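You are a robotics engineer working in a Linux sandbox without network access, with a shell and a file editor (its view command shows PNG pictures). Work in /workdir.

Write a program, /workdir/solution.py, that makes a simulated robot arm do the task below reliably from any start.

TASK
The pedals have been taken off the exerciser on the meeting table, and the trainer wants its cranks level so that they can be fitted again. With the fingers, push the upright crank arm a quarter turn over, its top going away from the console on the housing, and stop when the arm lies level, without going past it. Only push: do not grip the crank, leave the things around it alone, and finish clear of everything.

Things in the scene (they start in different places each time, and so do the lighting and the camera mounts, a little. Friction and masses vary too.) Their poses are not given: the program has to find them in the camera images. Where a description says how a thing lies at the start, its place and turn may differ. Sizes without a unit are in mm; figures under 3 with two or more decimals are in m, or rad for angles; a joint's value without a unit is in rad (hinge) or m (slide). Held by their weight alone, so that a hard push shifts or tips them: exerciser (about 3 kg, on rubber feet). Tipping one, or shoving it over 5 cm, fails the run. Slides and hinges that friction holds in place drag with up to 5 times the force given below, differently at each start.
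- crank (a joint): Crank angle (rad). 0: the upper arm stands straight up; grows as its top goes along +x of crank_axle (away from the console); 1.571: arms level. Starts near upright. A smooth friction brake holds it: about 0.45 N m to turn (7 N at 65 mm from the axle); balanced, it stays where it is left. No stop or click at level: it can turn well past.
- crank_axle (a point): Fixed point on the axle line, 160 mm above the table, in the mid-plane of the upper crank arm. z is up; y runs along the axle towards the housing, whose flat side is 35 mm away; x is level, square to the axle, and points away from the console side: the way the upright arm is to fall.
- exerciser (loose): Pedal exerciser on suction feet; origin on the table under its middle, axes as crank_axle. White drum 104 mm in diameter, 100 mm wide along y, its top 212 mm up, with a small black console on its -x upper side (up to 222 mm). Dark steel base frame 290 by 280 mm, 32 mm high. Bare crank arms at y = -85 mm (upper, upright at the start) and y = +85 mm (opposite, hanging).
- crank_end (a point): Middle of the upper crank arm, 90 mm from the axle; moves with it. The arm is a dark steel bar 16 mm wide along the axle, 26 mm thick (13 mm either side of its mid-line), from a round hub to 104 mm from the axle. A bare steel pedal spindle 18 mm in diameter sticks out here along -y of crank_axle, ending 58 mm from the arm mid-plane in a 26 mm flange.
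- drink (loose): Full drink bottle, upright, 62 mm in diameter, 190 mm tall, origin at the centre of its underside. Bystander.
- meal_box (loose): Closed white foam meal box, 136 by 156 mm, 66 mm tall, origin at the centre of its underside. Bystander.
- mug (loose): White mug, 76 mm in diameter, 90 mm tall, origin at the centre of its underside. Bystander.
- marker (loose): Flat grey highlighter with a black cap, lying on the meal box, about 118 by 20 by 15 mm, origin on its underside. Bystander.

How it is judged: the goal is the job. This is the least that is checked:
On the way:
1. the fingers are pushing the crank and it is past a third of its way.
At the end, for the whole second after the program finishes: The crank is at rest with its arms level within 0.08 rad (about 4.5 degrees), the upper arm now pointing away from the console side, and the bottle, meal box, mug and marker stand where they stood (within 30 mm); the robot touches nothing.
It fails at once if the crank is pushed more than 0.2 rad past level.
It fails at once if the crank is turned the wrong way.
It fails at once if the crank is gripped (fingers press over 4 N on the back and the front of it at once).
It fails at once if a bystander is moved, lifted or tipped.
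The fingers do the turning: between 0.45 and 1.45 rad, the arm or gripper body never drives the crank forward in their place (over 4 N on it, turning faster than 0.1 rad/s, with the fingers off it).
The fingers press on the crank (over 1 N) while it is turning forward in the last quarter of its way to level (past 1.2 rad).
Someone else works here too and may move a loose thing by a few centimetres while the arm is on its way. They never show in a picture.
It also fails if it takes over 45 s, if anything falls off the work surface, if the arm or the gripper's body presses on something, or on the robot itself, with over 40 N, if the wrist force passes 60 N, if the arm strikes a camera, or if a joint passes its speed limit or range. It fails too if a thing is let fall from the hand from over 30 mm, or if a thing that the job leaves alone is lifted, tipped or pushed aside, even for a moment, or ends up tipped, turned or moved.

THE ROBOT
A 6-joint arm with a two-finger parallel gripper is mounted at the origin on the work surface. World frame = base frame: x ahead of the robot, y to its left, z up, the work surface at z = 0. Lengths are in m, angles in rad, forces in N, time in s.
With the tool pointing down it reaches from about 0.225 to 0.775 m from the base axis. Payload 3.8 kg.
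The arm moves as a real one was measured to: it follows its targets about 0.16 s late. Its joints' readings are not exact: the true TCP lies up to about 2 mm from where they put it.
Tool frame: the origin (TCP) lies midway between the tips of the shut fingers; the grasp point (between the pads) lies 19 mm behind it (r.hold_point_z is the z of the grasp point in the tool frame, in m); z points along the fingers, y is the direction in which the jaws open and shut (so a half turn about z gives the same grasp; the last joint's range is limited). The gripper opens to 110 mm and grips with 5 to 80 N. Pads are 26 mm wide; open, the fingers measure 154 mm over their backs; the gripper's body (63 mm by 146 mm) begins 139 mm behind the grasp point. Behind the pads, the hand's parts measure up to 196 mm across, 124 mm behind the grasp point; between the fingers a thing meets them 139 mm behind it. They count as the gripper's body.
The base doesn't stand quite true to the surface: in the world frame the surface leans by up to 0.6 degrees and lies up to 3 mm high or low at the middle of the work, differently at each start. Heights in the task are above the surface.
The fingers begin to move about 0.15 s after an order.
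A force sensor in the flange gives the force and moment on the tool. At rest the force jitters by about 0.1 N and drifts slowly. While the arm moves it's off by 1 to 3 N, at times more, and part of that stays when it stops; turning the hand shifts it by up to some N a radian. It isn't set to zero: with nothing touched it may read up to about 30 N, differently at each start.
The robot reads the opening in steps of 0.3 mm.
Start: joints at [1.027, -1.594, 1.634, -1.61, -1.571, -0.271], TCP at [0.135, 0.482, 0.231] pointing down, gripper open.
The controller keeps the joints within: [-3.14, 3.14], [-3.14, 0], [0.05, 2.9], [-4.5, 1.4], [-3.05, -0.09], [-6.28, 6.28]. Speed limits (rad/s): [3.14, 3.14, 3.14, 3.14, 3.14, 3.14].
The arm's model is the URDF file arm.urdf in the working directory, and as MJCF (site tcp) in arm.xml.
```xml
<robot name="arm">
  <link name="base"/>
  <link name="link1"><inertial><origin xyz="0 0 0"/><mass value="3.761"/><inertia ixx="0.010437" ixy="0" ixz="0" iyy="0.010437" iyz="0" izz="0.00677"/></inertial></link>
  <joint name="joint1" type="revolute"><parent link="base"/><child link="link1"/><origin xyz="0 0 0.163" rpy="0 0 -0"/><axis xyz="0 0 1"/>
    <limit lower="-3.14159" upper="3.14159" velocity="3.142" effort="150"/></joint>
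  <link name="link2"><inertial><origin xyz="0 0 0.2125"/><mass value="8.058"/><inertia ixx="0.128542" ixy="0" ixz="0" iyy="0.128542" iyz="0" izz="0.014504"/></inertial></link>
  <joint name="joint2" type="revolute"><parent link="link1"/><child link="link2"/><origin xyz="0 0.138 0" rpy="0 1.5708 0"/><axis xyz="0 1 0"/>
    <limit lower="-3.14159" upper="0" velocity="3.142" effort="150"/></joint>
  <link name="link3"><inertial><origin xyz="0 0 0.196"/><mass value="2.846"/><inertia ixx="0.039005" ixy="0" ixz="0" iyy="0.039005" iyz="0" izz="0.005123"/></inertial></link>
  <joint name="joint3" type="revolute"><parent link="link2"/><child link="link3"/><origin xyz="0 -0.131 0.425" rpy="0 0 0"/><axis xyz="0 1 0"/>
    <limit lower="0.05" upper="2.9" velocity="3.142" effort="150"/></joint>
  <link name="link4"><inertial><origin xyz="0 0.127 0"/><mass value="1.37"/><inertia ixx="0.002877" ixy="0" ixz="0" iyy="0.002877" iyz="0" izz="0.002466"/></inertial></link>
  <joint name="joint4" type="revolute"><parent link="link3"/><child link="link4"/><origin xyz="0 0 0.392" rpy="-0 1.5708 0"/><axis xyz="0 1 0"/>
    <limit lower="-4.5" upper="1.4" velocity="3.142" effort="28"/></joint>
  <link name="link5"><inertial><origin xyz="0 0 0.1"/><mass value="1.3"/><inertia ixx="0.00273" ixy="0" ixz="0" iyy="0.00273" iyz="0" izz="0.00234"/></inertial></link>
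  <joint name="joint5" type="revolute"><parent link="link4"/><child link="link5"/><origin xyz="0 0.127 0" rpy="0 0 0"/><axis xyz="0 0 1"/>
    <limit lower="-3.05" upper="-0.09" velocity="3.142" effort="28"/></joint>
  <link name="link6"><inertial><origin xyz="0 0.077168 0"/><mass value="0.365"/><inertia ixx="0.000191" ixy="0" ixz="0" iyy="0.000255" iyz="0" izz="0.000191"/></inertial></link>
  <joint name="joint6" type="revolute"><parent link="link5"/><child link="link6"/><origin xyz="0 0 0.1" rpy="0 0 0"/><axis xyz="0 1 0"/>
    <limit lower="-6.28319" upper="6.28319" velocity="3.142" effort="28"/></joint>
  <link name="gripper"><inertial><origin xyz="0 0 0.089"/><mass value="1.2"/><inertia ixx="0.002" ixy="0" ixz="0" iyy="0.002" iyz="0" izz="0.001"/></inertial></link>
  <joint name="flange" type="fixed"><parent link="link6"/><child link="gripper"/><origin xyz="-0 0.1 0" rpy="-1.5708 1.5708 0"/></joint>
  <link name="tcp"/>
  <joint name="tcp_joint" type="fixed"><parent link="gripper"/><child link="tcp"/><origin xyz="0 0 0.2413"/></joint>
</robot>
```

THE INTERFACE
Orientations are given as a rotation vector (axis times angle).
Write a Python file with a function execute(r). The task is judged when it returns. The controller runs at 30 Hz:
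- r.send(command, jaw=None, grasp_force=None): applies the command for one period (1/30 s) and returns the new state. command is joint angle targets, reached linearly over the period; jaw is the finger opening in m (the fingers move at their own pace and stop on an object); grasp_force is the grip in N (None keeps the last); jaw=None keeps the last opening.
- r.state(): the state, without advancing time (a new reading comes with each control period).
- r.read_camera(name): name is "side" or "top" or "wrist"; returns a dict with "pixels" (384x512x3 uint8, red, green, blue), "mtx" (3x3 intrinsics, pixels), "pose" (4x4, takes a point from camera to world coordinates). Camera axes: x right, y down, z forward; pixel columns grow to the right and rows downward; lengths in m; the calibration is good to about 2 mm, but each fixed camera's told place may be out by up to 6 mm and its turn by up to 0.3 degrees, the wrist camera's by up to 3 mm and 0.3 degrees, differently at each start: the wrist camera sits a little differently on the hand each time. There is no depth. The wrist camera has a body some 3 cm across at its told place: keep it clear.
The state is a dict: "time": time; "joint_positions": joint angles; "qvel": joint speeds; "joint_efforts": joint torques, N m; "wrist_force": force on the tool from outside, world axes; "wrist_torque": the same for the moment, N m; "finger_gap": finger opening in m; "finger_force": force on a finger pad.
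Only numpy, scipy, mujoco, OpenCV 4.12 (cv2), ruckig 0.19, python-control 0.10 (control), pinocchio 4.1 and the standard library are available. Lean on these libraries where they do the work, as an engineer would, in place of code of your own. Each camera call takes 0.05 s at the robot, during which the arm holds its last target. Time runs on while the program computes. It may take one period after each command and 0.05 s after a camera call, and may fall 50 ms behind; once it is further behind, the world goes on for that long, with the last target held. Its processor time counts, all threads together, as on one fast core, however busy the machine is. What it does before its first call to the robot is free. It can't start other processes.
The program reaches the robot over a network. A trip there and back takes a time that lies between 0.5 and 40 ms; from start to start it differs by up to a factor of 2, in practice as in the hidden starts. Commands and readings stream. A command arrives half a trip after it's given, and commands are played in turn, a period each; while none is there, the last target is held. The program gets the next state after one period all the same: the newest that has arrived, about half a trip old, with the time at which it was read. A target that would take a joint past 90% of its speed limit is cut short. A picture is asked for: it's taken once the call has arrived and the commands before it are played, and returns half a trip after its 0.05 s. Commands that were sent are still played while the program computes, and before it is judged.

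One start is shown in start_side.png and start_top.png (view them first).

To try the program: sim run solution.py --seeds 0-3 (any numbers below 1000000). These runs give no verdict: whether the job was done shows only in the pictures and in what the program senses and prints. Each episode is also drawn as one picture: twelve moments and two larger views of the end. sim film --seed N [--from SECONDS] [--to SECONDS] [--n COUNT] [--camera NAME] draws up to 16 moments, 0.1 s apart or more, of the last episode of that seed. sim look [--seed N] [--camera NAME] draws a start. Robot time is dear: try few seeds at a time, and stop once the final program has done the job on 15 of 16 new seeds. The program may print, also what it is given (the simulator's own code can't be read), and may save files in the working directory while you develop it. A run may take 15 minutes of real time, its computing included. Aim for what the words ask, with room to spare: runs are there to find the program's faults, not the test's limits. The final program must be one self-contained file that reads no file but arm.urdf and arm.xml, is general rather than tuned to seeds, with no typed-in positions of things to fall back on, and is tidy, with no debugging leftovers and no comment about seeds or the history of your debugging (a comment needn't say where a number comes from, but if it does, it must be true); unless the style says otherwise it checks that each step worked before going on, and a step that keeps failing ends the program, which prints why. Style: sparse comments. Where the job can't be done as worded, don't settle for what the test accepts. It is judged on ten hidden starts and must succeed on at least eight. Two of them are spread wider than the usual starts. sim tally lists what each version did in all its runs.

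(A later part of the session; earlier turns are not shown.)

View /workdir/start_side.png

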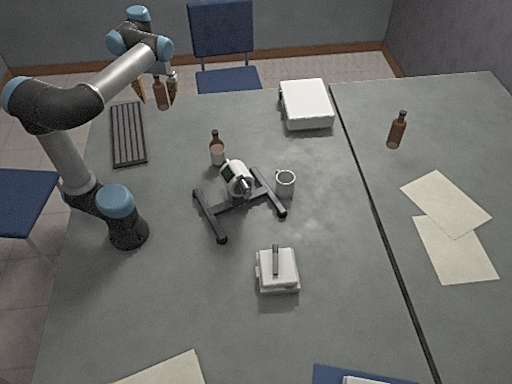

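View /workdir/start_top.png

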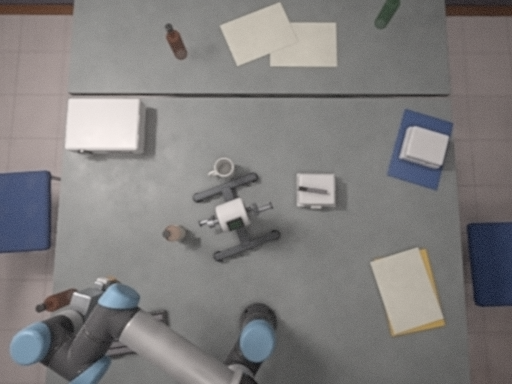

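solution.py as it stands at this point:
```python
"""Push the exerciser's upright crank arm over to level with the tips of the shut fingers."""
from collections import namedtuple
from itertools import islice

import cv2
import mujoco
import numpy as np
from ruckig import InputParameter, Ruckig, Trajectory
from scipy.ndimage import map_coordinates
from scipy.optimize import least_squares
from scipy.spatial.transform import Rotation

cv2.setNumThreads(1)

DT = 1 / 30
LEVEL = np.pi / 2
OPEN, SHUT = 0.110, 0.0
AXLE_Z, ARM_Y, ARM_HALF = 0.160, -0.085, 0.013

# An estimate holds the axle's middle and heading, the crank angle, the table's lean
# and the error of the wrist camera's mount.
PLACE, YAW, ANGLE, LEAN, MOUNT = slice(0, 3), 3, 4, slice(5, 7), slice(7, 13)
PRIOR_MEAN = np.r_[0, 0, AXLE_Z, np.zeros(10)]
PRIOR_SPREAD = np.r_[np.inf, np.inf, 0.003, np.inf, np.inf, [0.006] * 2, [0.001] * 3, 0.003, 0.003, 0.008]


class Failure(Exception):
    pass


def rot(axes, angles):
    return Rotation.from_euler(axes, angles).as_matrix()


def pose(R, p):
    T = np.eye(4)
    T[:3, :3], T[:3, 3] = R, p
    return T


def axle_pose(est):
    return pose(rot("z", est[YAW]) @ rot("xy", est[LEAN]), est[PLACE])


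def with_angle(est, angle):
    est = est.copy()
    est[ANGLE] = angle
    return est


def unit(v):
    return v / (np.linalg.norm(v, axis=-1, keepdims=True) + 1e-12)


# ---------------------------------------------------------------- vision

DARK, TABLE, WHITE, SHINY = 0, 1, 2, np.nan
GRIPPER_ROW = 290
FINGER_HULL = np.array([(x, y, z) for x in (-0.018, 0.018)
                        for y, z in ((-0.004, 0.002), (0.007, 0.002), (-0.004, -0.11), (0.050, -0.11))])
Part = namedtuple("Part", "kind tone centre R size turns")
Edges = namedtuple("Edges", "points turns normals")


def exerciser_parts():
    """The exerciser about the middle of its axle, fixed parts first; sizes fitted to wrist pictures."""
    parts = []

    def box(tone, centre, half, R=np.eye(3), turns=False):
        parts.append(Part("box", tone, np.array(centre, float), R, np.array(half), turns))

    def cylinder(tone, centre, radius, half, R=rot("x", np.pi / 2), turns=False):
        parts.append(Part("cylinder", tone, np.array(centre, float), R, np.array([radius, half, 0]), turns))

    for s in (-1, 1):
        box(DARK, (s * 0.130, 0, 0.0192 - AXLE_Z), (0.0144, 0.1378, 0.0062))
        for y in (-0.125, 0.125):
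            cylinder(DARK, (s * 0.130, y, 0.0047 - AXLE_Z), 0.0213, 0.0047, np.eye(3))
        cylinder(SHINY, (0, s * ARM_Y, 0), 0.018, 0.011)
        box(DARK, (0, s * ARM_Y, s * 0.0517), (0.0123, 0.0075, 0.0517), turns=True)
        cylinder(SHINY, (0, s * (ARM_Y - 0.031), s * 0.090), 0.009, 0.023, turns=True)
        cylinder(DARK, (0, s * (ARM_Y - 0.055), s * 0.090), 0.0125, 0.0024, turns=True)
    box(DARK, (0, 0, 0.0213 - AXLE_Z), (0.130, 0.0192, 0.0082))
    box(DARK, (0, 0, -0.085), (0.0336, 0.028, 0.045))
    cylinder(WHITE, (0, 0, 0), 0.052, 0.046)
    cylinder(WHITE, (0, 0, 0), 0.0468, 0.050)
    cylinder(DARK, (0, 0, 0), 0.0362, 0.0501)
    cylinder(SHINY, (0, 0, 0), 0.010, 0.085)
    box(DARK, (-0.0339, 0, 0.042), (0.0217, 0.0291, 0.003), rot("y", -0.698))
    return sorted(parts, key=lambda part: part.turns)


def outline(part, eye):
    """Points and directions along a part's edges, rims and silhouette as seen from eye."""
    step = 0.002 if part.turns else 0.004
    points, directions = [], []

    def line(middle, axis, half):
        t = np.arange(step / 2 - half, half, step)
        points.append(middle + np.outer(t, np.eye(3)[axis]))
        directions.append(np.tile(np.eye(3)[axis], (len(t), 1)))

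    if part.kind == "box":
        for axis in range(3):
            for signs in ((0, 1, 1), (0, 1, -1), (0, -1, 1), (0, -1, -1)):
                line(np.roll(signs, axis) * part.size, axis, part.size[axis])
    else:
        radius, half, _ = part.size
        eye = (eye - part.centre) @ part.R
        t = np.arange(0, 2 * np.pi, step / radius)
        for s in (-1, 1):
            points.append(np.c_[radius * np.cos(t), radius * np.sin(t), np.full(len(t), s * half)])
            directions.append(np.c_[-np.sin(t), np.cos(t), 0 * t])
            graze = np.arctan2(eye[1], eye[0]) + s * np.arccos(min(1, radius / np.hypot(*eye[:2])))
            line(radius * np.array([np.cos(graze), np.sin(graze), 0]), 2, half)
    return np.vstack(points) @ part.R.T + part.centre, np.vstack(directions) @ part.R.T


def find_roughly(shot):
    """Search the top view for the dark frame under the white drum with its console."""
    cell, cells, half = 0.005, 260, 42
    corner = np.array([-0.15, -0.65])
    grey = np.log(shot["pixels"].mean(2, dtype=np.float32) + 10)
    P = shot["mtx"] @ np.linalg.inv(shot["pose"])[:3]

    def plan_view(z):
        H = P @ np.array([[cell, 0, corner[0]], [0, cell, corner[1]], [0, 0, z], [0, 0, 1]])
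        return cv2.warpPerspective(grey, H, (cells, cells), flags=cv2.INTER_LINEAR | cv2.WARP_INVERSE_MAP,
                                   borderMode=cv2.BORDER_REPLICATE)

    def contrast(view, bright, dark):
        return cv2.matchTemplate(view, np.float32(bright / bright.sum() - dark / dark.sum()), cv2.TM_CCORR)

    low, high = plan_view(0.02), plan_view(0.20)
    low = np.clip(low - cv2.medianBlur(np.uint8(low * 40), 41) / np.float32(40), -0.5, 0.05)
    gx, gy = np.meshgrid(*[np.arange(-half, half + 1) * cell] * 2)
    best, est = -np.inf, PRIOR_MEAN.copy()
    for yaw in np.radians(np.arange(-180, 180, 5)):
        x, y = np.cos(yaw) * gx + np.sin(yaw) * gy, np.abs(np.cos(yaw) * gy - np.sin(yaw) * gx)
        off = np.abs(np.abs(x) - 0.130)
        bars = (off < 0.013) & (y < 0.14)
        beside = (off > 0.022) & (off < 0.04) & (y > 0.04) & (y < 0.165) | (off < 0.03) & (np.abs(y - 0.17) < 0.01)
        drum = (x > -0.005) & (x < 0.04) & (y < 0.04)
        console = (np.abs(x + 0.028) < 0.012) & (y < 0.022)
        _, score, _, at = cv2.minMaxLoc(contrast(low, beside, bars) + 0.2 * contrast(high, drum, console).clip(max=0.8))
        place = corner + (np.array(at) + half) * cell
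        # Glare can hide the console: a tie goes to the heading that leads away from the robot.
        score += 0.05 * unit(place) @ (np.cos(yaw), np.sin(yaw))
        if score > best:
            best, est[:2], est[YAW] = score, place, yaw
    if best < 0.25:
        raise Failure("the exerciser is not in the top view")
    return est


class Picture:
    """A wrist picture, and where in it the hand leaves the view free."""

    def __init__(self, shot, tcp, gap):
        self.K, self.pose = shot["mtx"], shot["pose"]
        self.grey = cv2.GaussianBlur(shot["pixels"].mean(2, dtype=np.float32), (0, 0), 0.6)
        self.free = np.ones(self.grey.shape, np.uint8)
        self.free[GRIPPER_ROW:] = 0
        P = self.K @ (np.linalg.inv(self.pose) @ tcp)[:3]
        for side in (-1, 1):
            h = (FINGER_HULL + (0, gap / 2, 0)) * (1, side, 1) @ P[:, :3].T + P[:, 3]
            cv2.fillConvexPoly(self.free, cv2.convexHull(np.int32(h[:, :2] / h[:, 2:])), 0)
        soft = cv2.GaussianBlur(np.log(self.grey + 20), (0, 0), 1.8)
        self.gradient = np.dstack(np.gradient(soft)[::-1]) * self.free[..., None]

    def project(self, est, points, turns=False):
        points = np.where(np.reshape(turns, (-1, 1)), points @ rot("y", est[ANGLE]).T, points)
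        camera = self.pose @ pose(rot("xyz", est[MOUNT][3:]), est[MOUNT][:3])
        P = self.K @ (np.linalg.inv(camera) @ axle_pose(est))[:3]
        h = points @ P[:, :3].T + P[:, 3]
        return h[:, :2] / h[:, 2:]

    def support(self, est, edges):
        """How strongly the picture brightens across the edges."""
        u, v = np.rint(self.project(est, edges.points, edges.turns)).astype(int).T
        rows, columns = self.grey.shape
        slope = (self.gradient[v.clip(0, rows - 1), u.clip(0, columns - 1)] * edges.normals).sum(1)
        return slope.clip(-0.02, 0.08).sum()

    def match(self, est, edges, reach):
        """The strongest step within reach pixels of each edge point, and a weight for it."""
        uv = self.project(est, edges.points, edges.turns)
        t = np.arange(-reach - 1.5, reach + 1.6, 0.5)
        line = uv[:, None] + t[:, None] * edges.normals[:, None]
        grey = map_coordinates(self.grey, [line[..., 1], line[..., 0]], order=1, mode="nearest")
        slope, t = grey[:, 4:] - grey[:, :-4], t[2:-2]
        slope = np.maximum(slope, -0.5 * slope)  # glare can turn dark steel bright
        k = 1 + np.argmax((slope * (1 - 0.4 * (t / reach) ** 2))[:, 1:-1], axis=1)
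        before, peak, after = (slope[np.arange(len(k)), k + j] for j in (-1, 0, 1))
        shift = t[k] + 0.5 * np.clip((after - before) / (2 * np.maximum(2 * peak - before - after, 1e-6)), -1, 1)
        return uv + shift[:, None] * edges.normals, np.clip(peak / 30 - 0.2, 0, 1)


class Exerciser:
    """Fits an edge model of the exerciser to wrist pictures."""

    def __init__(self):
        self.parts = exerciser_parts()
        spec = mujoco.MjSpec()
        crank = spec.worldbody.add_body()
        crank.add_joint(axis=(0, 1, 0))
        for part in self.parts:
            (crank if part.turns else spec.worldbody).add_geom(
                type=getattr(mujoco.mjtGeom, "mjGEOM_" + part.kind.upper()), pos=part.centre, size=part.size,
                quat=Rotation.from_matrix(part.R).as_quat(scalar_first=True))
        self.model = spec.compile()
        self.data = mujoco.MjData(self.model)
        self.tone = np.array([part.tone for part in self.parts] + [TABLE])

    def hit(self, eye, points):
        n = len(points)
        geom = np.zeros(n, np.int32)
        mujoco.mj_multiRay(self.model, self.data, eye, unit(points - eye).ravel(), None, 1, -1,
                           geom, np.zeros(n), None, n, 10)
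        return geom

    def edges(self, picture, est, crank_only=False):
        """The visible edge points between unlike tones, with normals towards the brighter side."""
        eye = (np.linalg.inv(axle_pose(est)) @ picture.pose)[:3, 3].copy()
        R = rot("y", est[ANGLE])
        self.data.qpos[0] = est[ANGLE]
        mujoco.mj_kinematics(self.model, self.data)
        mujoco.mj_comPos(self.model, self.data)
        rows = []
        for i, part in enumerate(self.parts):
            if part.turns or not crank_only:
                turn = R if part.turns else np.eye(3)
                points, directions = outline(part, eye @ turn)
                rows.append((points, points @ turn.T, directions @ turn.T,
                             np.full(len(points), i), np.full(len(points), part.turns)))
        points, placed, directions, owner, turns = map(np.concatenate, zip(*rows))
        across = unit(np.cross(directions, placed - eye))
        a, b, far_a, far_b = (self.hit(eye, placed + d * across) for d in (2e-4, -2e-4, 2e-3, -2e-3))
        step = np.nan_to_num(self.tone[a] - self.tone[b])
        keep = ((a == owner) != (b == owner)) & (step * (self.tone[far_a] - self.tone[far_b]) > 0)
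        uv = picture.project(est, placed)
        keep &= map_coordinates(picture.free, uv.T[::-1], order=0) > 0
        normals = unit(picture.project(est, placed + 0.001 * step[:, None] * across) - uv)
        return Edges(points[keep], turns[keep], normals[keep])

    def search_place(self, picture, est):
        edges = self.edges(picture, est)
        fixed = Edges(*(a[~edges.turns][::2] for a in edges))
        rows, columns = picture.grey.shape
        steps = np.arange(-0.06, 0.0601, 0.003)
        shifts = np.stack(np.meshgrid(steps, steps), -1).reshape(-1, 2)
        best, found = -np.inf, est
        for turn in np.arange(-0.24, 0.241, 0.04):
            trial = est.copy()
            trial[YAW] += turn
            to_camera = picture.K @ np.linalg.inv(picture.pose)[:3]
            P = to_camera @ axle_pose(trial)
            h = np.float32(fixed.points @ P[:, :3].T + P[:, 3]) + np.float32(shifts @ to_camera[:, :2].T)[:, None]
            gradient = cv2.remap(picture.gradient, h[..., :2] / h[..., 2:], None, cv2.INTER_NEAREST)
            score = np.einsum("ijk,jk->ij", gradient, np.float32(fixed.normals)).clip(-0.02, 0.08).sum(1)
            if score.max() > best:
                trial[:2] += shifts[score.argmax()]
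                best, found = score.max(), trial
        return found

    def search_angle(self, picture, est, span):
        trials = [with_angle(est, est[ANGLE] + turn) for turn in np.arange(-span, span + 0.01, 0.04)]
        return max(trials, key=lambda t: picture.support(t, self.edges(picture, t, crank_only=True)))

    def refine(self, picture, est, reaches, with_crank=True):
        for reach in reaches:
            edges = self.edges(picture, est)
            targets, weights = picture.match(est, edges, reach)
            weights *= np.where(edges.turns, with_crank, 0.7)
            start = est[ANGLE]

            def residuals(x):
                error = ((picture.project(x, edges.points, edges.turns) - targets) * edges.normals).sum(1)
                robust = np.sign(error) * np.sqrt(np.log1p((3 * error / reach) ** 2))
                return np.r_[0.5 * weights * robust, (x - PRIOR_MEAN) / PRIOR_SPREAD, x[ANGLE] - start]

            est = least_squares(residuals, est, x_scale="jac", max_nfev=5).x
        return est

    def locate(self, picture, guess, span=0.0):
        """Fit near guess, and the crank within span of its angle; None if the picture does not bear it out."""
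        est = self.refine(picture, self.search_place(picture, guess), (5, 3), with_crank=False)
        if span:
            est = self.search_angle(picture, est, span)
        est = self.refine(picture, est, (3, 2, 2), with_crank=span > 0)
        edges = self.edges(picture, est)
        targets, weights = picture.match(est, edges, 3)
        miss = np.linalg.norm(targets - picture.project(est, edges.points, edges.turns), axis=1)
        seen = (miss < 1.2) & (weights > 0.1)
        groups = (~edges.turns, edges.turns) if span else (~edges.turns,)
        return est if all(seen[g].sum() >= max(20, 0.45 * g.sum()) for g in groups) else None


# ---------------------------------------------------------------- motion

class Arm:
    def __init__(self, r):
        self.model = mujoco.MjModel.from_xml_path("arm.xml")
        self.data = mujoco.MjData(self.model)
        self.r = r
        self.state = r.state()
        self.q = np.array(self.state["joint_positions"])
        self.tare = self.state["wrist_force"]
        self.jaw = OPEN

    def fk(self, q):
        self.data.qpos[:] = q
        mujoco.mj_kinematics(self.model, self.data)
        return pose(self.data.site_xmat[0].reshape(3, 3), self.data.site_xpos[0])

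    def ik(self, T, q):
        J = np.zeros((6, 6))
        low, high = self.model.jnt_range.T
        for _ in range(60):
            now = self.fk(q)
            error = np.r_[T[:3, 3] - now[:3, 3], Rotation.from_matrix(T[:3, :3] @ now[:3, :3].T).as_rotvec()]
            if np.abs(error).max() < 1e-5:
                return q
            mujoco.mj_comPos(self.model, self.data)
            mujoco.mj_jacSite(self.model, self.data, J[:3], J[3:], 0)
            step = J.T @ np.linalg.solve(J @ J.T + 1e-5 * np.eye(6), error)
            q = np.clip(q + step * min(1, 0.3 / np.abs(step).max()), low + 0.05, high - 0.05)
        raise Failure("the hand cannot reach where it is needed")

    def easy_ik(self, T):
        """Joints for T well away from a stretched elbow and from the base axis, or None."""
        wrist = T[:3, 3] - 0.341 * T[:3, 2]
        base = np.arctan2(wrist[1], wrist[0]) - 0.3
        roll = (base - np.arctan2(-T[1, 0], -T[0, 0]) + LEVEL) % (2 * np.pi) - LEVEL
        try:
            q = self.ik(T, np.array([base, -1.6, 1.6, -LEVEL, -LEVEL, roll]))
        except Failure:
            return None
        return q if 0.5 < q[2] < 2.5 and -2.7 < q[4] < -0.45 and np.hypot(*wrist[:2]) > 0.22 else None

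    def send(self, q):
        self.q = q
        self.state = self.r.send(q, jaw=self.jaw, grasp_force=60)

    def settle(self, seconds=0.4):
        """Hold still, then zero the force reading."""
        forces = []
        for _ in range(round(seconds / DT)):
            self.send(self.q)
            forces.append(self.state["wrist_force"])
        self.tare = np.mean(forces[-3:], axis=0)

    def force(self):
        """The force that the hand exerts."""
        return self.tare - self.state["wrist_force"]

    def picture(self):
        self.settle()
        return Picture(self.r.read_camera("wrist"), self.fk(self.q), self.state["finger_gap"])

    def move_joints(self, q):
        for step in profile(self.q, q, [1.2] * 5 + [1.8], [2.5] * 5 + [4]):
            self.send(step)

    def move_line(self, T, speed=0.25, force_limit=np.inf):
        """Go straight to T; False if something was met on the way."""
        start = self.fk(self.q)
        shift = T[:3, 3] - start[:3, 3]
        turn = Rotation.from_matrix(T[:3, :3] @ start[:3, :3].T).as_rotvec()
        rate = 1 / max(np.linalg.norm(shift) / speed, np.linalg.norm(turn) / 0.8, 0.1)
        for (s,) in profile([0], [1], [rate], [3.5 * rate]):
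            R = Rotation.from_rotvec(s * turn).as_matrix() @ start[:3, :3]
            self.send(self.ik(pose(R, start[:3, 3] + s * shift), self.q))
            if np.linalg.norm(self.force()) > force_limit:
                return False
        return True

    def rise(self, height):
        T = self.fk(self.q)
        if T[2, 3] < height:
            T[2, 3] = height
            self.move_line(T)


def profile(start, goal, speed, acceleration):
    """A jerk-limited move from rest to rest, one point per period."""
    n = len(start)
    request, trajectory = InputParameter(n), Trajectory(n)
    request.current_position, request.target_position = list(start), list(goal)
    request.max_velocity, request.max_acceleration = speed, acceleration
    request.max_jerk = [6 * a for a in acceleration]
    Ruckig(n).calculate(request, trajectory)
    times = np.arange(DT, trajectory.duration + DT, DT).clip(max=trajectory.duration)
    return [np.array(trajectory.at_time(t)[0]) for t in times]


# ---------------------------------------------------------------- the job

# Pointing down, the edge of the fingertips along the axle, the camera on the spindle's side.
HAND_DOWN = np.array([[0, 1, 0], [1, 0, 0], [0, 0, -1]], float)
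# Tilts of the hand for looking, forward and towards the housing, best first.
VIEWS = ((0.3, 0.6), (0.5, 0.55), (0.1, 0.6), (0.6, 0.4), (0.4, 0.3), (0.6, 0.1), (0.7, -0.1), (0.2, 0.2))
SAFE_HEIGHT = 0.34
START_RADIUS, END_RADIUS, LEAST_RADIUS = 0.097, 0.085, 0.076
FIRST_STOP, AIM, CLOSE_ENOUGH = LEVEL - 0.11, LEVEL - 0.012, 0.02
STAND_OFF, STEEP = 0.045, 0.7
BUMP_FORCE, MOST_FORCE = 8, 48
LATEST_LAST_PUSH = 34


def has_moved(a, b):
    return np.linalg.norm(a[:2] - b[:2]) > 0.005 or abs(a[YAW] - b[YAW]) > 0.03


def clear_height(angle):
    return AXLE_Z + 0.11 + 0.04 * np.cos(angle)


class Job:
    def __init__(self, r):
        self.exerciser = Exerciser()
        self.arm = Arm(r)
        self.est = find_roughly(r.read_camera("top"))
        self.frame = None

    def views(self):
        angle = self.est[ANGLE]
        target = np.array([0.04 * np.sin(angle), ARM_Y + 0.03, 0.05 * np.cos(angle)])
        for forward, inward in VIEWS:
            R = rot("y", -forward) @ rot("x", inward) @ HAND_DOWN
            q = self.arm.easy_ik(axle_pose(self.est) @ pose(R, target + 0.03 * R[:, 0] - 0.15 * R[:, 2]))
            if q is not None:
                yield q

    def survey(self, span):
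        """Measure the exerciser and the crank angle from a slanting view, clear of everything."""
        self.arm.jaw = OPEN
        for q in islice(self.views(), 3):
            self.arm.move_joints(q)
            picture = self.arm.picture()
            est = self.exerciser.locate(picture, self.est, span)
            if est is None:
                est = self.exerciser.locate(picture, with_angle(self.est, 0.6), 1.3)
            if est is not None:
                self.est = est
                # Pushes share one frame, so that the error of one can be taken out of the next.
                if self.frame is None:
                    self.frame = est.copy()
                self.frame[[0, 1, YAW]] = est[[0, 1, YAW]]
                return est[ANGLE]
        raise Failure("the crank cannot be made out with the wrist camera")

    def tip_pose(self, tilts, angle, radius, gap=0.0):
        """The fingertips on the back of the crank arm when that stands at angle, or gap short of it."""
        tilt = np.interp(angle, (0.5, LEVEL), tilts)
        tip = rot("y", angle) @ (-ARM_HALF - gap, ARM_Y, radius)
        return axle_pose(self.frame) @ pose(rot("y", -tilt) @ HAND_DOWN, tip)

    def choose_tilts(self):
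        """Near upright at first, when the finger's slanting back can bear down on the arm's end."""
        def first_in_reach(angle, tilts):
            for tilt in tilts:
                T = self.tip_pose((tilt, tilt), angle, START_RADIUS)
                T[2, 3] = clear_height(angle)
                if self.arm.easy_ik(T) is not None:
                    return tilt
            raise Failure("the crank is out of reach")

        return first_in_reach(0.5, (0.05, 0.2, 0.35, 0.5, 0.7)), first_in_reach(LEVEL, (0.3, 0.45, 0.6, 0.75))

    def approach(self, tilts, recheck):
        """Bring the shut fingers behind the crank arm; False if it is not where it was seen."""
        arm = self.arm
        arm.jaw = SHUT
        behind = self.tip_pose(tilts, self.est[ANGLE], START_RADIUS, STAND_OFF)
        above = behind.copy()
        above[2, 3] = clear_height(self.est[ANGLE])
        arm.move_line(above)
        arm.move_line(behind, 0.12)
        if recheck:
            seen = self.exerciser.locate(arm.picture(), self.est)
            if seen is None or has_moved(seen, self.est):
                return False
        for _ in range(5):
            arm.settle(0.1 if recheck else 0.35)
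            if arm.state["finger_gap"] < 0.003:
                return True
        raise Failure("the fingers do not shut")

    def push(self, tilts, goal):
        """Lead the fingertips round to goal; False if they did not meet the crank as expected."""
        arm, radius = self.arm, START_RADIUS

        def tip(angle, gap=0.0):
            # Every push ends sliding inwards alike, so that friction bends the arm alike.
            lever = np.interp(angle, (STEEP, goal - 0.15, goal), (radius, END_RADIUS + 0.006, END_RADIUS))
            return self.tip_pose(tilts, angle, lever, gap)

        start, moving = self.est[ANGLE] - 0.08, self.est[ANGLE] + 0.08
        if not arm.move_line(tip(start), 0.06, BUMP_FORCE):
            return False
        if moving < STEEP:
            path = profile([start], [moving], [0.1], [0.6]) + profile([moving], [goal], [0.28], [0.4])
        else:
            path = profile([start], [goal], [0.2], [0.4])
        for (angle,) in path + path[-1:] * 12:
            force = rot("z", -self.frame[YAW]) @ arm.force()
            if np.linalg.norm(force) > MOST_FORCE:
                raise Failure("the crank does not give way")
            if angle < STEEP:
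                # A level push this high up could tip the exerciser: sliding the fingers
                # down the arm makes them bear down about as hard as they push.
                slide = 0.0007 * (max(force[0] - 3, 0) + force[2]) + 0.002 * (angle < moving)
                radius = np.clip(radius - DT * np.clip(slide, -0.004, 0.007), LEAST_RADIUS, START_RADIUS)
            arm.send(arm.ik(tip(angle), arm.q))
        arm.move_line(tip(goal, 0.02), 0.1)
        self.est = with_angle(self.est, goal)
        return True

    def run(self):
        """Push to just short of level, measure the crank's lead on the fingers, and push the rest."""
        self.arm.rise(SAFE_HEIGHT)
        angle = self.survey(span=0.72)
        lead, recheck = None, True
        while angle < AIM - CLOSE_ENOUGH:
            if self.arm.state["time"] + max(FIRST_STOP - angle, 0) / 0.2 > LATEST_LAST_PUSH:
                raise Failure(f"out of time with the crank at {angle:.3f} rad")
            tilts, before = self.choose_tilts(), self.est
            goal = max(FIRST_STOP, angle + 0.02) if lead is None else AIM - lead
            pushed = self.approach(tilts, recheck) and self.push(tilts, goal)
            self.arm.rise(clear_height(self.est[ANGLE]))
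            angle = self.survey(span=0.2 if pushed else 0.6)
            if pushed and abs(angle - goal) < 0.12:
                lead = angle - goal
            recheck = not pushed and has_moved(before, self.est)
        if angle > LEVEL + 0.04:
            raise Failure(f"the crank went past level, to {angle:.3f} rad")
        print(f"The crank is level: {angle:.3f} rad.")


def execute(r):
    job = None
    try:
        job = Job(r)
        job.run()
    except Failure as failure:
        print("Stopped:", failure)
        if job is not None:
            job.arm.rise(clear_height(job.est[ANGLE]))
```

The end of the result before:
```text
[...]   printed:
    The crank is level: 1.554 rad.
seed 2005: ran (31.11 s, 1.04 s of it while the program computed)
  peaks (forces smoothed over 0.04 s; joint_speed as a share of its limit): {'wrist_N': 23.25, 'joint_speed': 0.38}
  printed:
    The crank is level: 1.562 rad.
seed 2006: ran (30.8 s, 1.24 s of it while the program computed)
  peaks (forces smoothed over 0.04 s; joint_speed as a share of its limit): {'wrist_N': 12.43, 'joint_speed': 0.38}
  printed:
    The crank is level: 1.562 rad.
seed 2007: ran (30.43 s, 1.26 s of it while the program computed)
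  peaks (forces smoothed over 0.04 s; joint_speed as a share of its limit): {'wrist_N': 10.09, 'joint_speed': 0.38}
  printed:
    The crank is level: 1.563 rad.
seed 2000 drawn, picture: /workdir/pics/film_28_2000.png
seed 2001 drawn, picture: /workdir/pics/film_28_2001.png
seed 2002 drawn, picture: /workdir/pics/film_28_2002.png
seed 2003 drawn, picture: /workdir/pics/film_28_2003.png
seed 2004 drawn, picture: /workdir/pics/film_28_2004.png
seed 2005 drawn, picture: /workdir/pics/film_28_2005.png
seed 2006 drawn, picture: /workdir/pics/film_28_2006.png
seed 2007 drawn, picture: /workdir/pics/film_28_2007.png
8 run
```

```bash
cd /workdir; sim run solution.py --seeds 2008-2015; for s in 2001 2003; do sim film --seed $s --from 0 --to 14 --n 8 --camera top; done; python -c "
import cv2,numpy as np
cv2.imwrite('m.png',np.vstack([cv2.imread('pics/part_0_%d.png'%s) for s in (2001,2003)]))"; ls pics | tail -30
```

```text
seed 2008: ran (30.73 s, 0.93 s of it while the program computed)
  peaks (forces smoothed over 0.04 s; joint_speed as a share of its limit): {'wrist_N': 11.08, 'joint_speed': 0.38}
  printed:
    The crank is level: 1.566 rad.
seed 2009: ran (30.23 s, 0.9 s of it while the program computed)
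  peaks (forces smoothed over 0.04 s; joint_speed as a share of its limit): {'wrist_N': 10.74, 'joint_speed': 0.38}
  printed:
    The crank is level: 1.561 rad.
seed 2010: ran (34.36 s, 1.24 s of it while the program computed)
  peaks (forces smoothed over 0.04 s; joint_speed as a share of its limit): {'wrist_N': 15.19, 'joint_speed': 0.38}
  printed:
    The crank is level: 1.559 rad.
seed 2011: ran (30.17 s, 1.09 s of it while the program computed)
  peaks (forces smoothed over 0.04 s; joint_speed as a share of its limit): {'wrist_N': 15.23, 'joint_speed': 0.38}
  printed:
    The crank is level: 1.559 rad.
seed 2012: ran (29.9 s, 0.94 s of it while the program computed)
  peaks (forces smoothed over 0.04 s; joint_speed as a share of its limit): {'wrist_N': 15.07, 'joint_speed': 0.38}
  printed:
    The crank is level: 1.569 rad.
seed 2013: ran (29.68 s, 1.08 s of it while the program computed)
  peaks (forces smoothed over 0.04 s; joint_speed as a share of its limit): {'wrist_N': 14.95, 'joint_speed': 0.38}
  printed:
    The crank is level: 1.560 rad.
seed 2014: ran (29.28 s, 1.23 s of it while the program computed)
  peaks (forces smoothed over 0.04 s; joint_speed as a share of its limit): {'wrist_N': 14.7, 'joint_speed': 0.38}
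  printed:
    The crank is level: 1.560 rad.
seed 2015: ran (31.62 s, 0.9 s of it while the program computed)
  peaks (forces smoothed over 0.04 s; joint_speed as a share of its limit): {'wrist_N': 24.77, 'joint_speed': 0.38}
  printed:
    The crank is level: 1.558 rad.
seed 2008 drawn, picture: /workdir/pics/film_36_2008.png
seed 2009 drawn, picture: /workdir/pics/film_36_2009.png
seed 2010 drawn, picture: /workdir/pics/film_36_2010.png
seed 2011 drawn, picture: /workdir/pics/film_36_2011.png
seed 2012 drawn, picture: /workdir/pics/film_36_2012.png
seed 2013 drawn, picture: /workdir/pics/film_36_2013.png
seed 2014 drawn, picture: /workdir/pics/film_36_2014.png
seed 2015 drawn, picture: /workdir/pics/film_36_2015.png
8 run
picture: /workdir/pics/part_1_2001.png
picture: /workdir/pics/part_2_2003.png
film_36_2008.png
film_36_2009.png
film_36_2010.png
film_36_2011.png
film_36_2012.png
film_36_2013.png
film_36_2014.png
film_36_2015.png
film_4_0.png
film_4_1.png
film_4_2.png
film_7_0.png
film_7_1.png
film_7_2.png
look_10.png
look_11.png
look_12.png
look_13.png
look_14.png
look_15.png
look_16.png
look_17.png
look_18.png
look_19.png
look_7.png
look_8.png
look_9.png
part_0_128.png
part_1_2001.png
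part_2_2003.png
[ WARN:0@0.011] global loadsave.cpp:275 findDecoder imread_('pics/part_0_2001.png'): can't open/read file: check file path/integrity
[ WARN:0@0.012] global loadsave.cpp:275 findDecoder imread_('pics/part_0_2003.png'): can't open/read file: check file path/integrity
Traceback (most recent call last):
  File "<string>", line 3, in <module>
    cv2.imwrite('m.png',np.vstack([cv2.imread('pics/part_0_%d.png'%s) for s in (2001,2003)]))
    ~~~~~~~~~~~^^^^^^^^^^^^^^^^^^^^^^^^^^^^^^^^^^^^^^^^^^^^^^^^^^^^^^^^^^^^^^^^^^^^^^^^^^^^^^
cv2.error: OpenCV(4.12.0) :-1: error: (-5:Bad argument) in function 'imwrite'
> Overload resolution failed:
>  - img data type = object is not supported
>  - Expected Ptr<cv::UMat> for argument 'img'
```

```bash
cd /workdir; cat > chk.py <<'E'
import subprocess,cv2,numpy as np,glob
A=[];W=[]
for s in range(2000,2016):
    f=subprocess.run(f'sim film --seed {s} --from 0 --to 45 --n 2 --camera top',shell=True,capture_output=True,text=True).stdout.split()[-1]
    full=cv2.imread(glob.glob(f'pics/film_*_{s}.png')[0]);W.append(cv2.putText(full[675:1010,100:480].copy(),str(s),(280,20),0,.7,(0,255,255),2))
    l=subprocess.run(f'sim look --seed {s} --camera top',shell=True,capture_output=True,text=True).stdout.split()[-1]
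    a=cv2.resize(cv2.imread(l),(600,450));b=full[675:1125,600:1200]
    a,b=[cv2.cvtColor(x,cv2.COLOR_BGR2GRAY) for x in (a,b)]
    A.append(cv2.putText(cv2.resize(np.dstack([b,b,a])[90:340,150:470],None,fx=1.5,fy=1.5),str(s),(5,20),0,.7,(0,255,255),2))
for n,L in (('m.png',A),('w.png',W)): cv2.imwrite(n,np.vstack([np.hstack(L[i:i+4]) for i in range(0,16,4)]))
E
python chk.py; sim tally | tail -12
```

View /workdir/m.png

View /workdir/w.png

View /workdir/pics/part_1_2001.png

```text
version 1, cap0.py: 1 runs, on seeds 0; peak wrist force 0 N, highest fall 0 mm, largest shift of a thing to be left alone 0 mm
version 2, cap1.py: 3 runs, on seeds 0-2; peak wrist force 2 N, highest fall 0 mm, largest shift of a thing to be left alone 0 mm
version 3, run1.py: 3 runs, on seeds 0-2; peak wrist force 17 N, highest fall 0 mm, largest shift of a thing to be left alone 0 mm
version 4, run1.py: 4 runs, on seeds 1-4; peak wrist force 42 N, highest fall 0 mm, largest shift of a thing to be left alone 0 mm
version 5, run1.py: 4 runs, on seeds 3,5-6,112; peak wrist force 24 N, highest fall 0 mm, largest shift of a thing to be left alone 0 mm
version 6, run2.py: 1 runs, on seeds 3; peak wrist force 21 N, highest fall 0 mm, largest shift of a thing to be left alone 0 mm
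version 7, run1.py: 4 runs, on seeds 10,128,136,142; peak wrist force 20 N, highest fall 0 mm, largest shift of a thing to be left alone 0 mm
version 8, solution.py as it stands: 16 runs, on seeds 2000-2015; peak wrist force 25 N, highest fall 0 mm, largest shift of a thing to be left alone 0 mm
```

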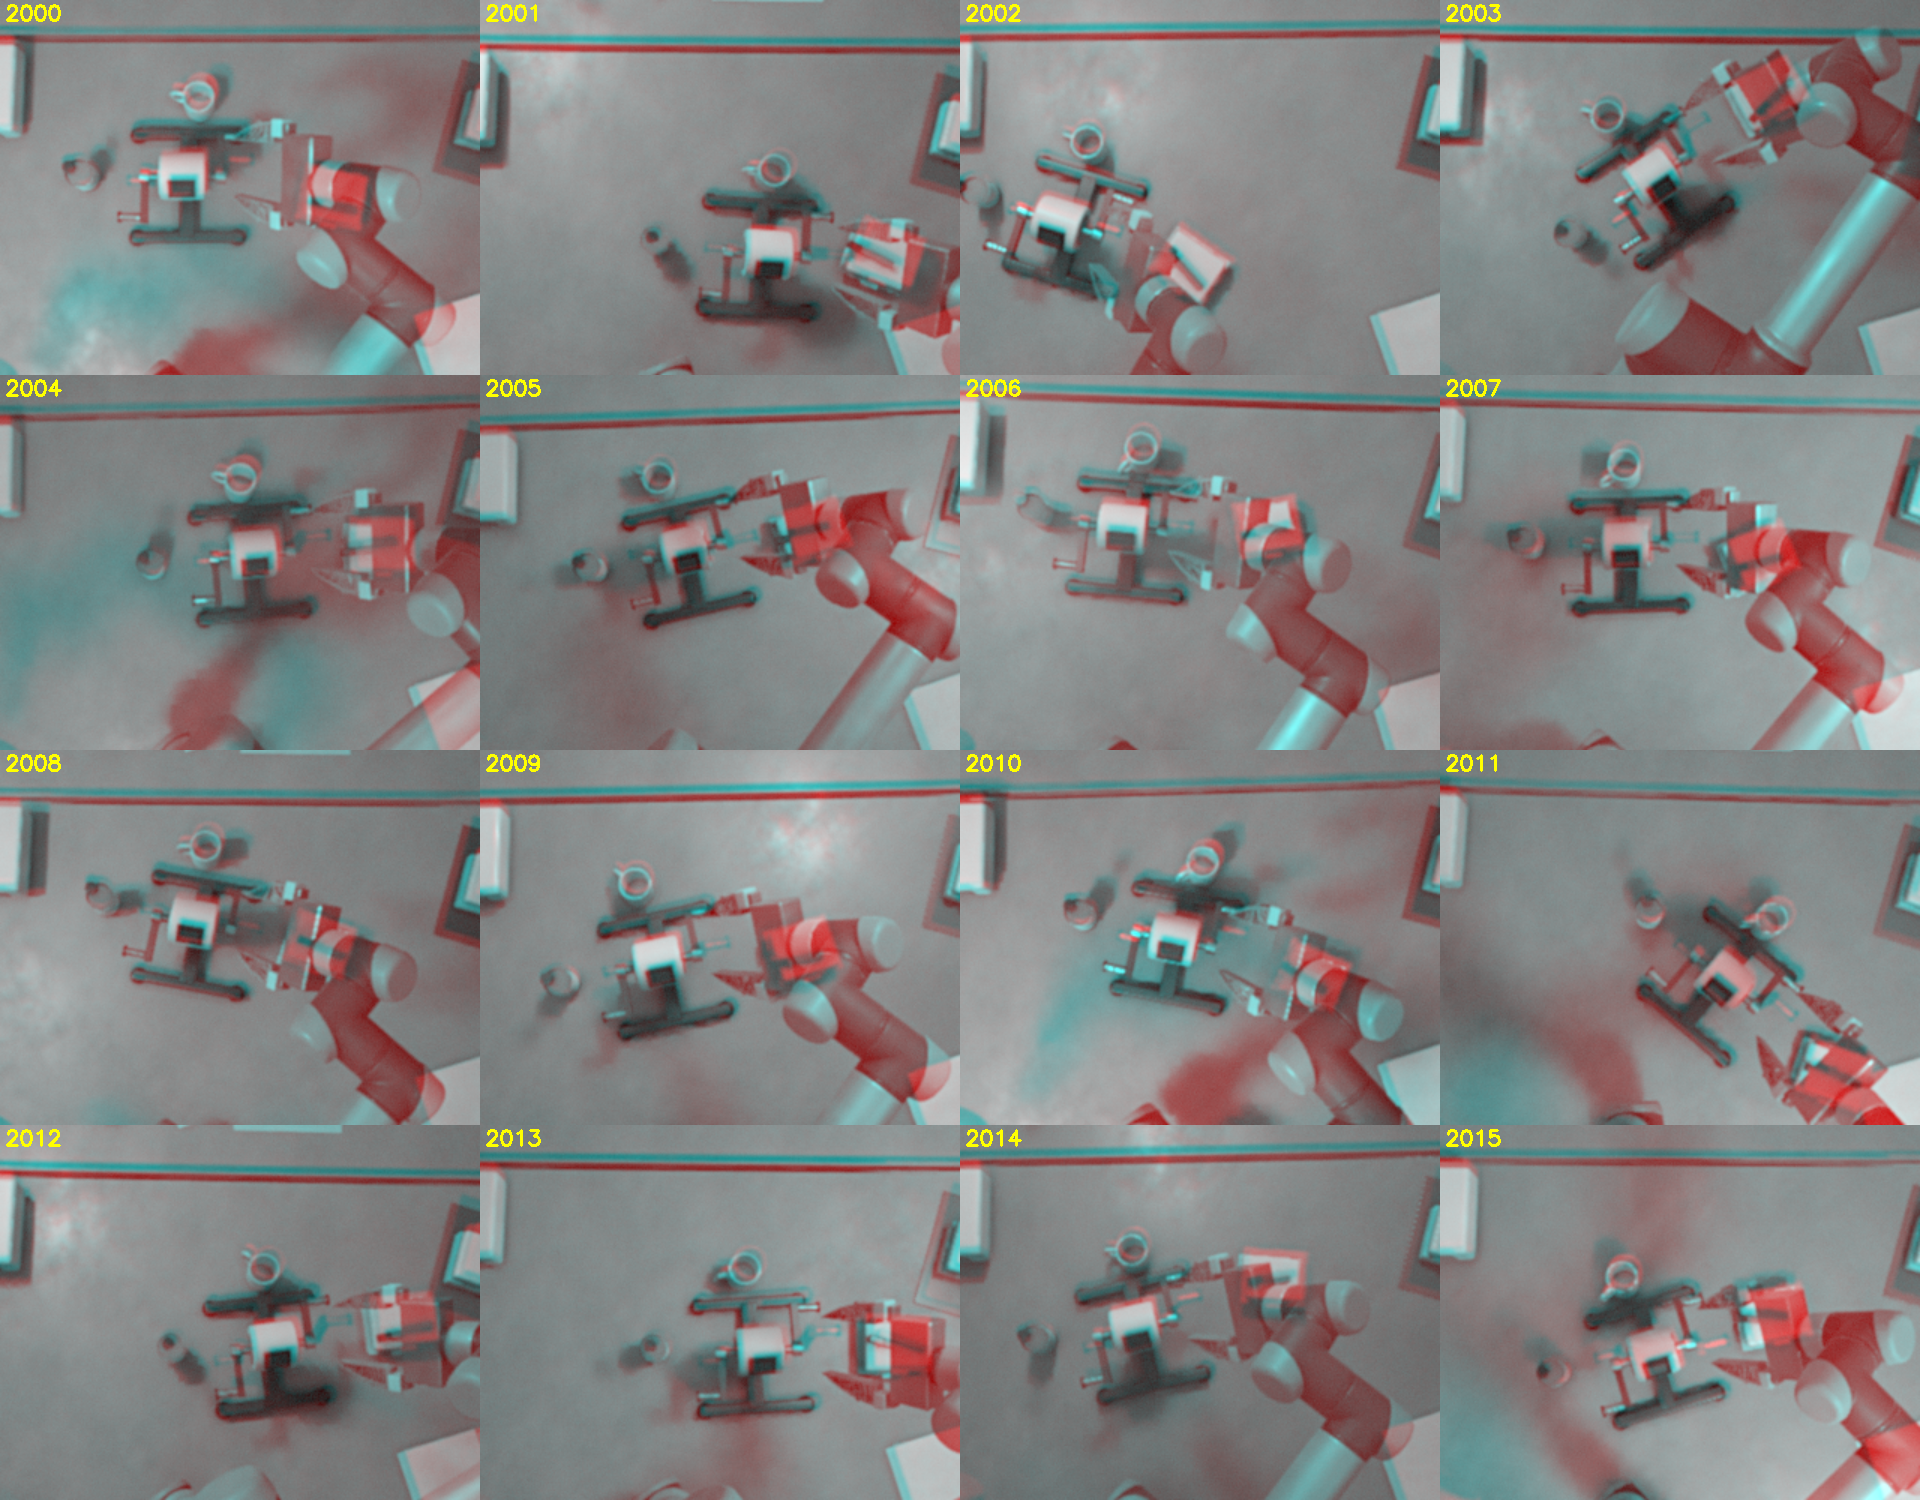

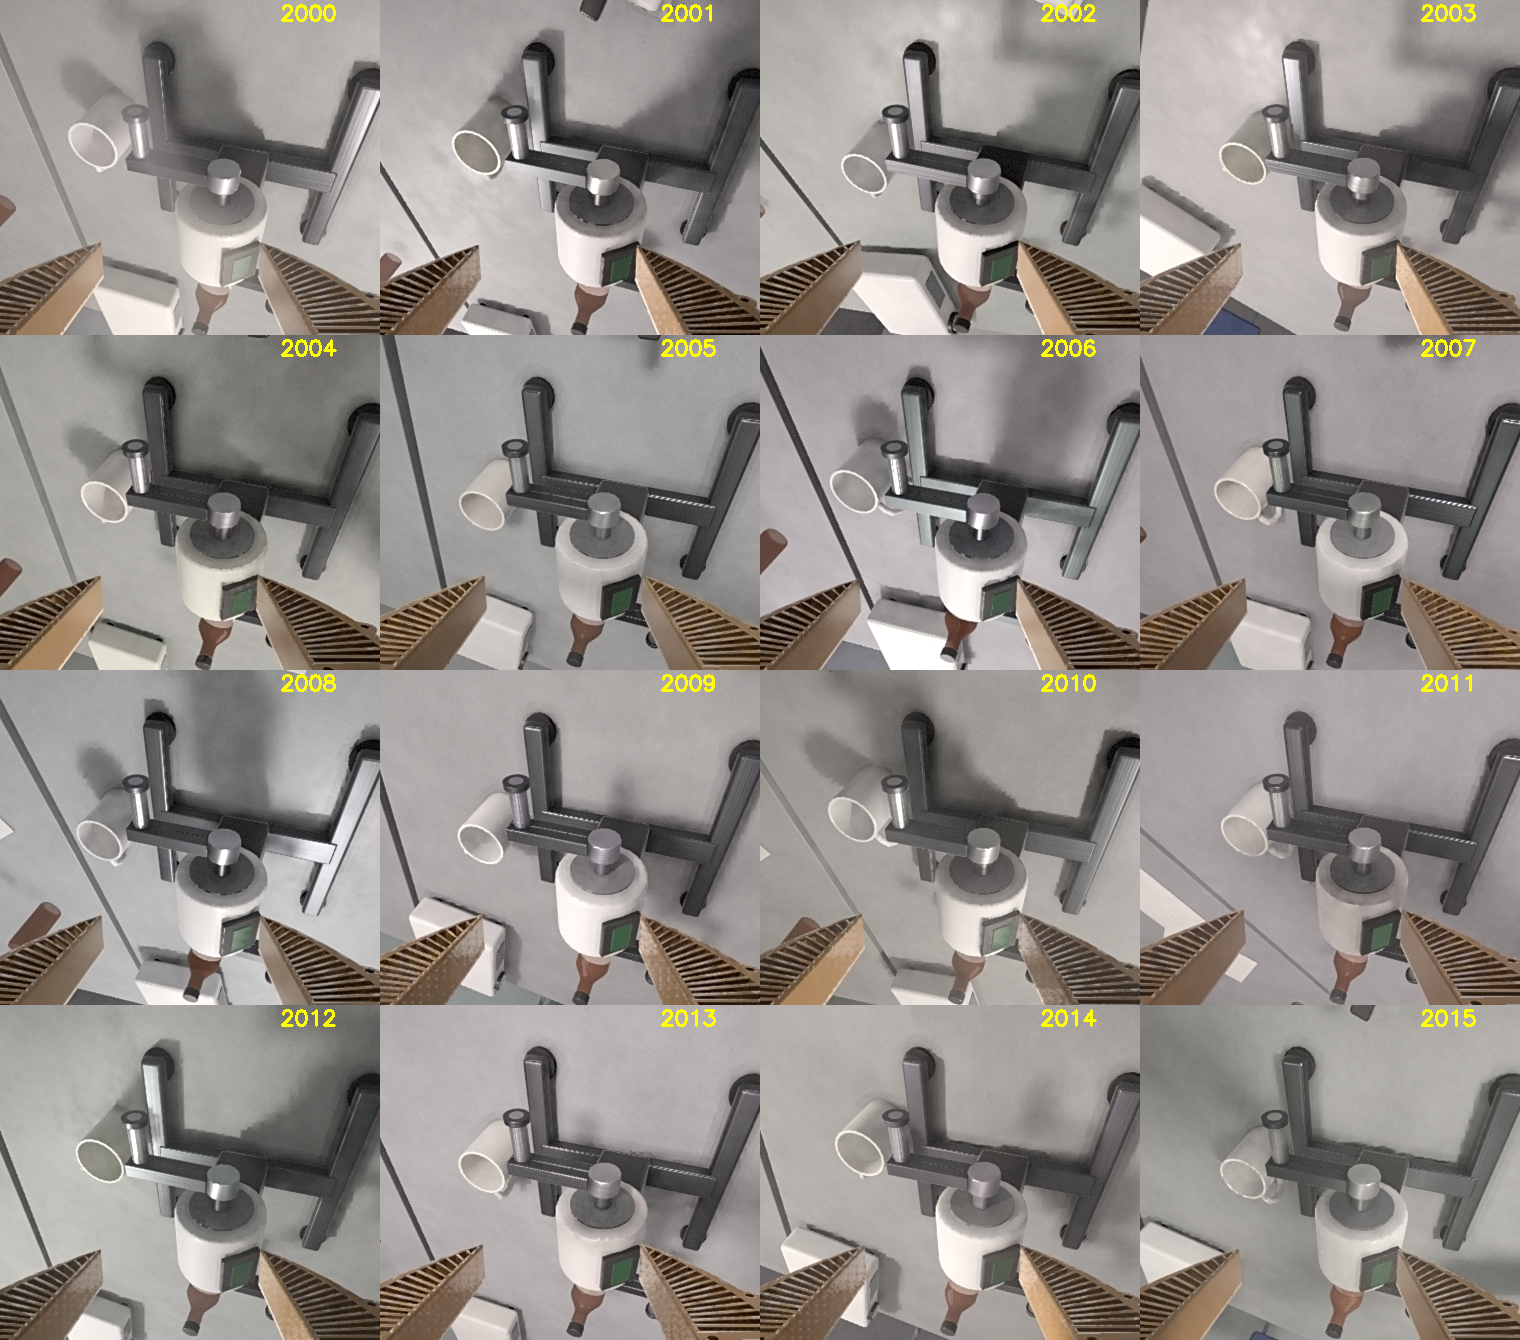

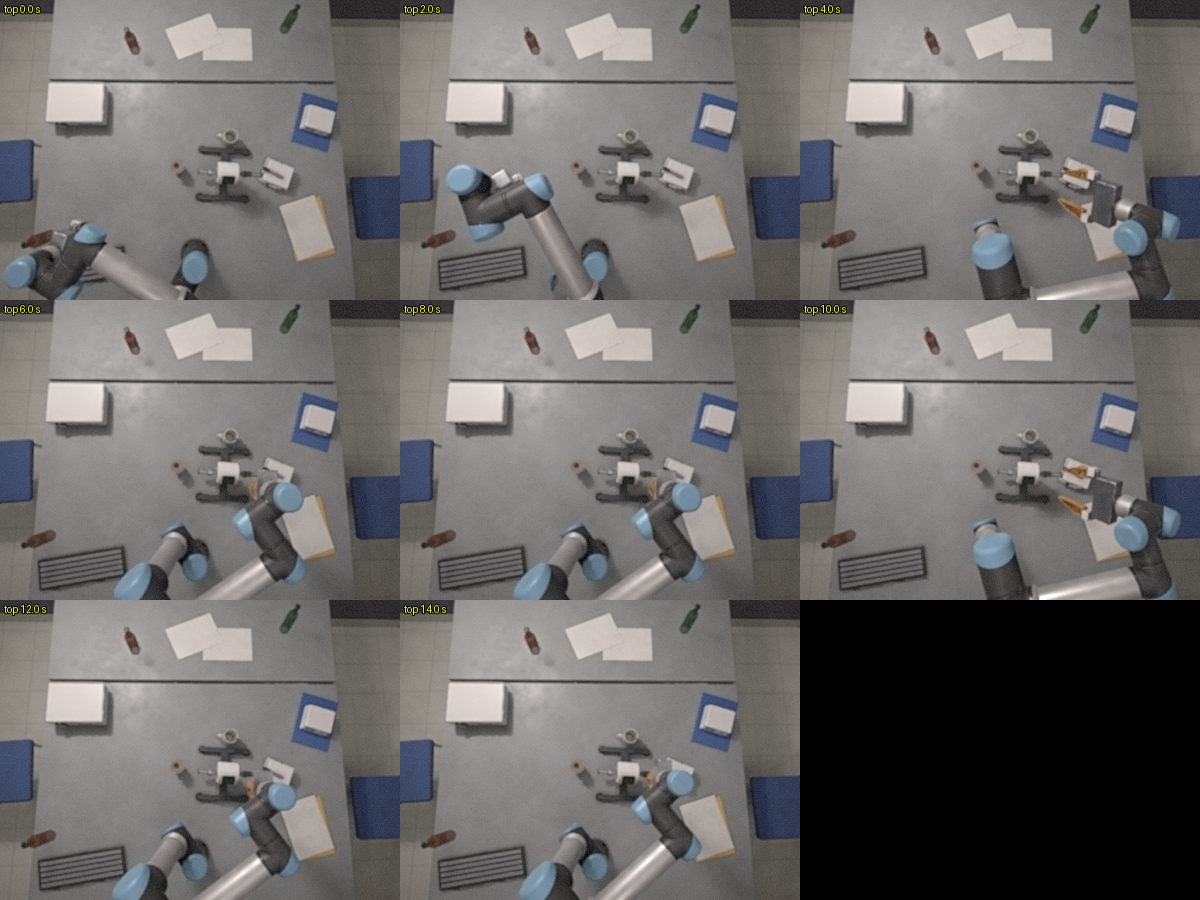

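```bash
cd /workdir; cp solution.py /tmp/before.py; sed -i 's/fixed parts first; sizes fitted to wrist pictures\./fixed parts first./' solution.py; diff /tmp/before.py solution.py; grep -n "quality\|pickle\|seed" solution.py; mkdir -p dev; mv base.py cal*.py cap*.py chk.py dev*.py inject.py kin.py plot.py rob.py run?.py show.py t?.py vis.py m.png w.png tops data dev/; rm -rf __pycache__; sim run solution.py --seeds 2016; ls
```

```text
66c66
<     """The exerciser about the middle of its axle, fixed parts first; sizes fitted to wrist pictures."""
---
>     """The exerciser about the middle of its axle, fixed parts first."""
seed 2016: ran (30.09 s, 1.06 s of it while the program computed)
  peaks (forces smoothed over 0.04 s; joint_speed as a share of its limit): {'wrist_N': 13.85, 'joint_speed': 0.38}
  printed:
    The crank is level: 1.560 rad.
seed 2016 drawn, picture: /workdir/pics/film_37_2016.png
1 run
arm.urdf
arm.xml
dev
pics
solution.py
start_side.png
start_top.png
```

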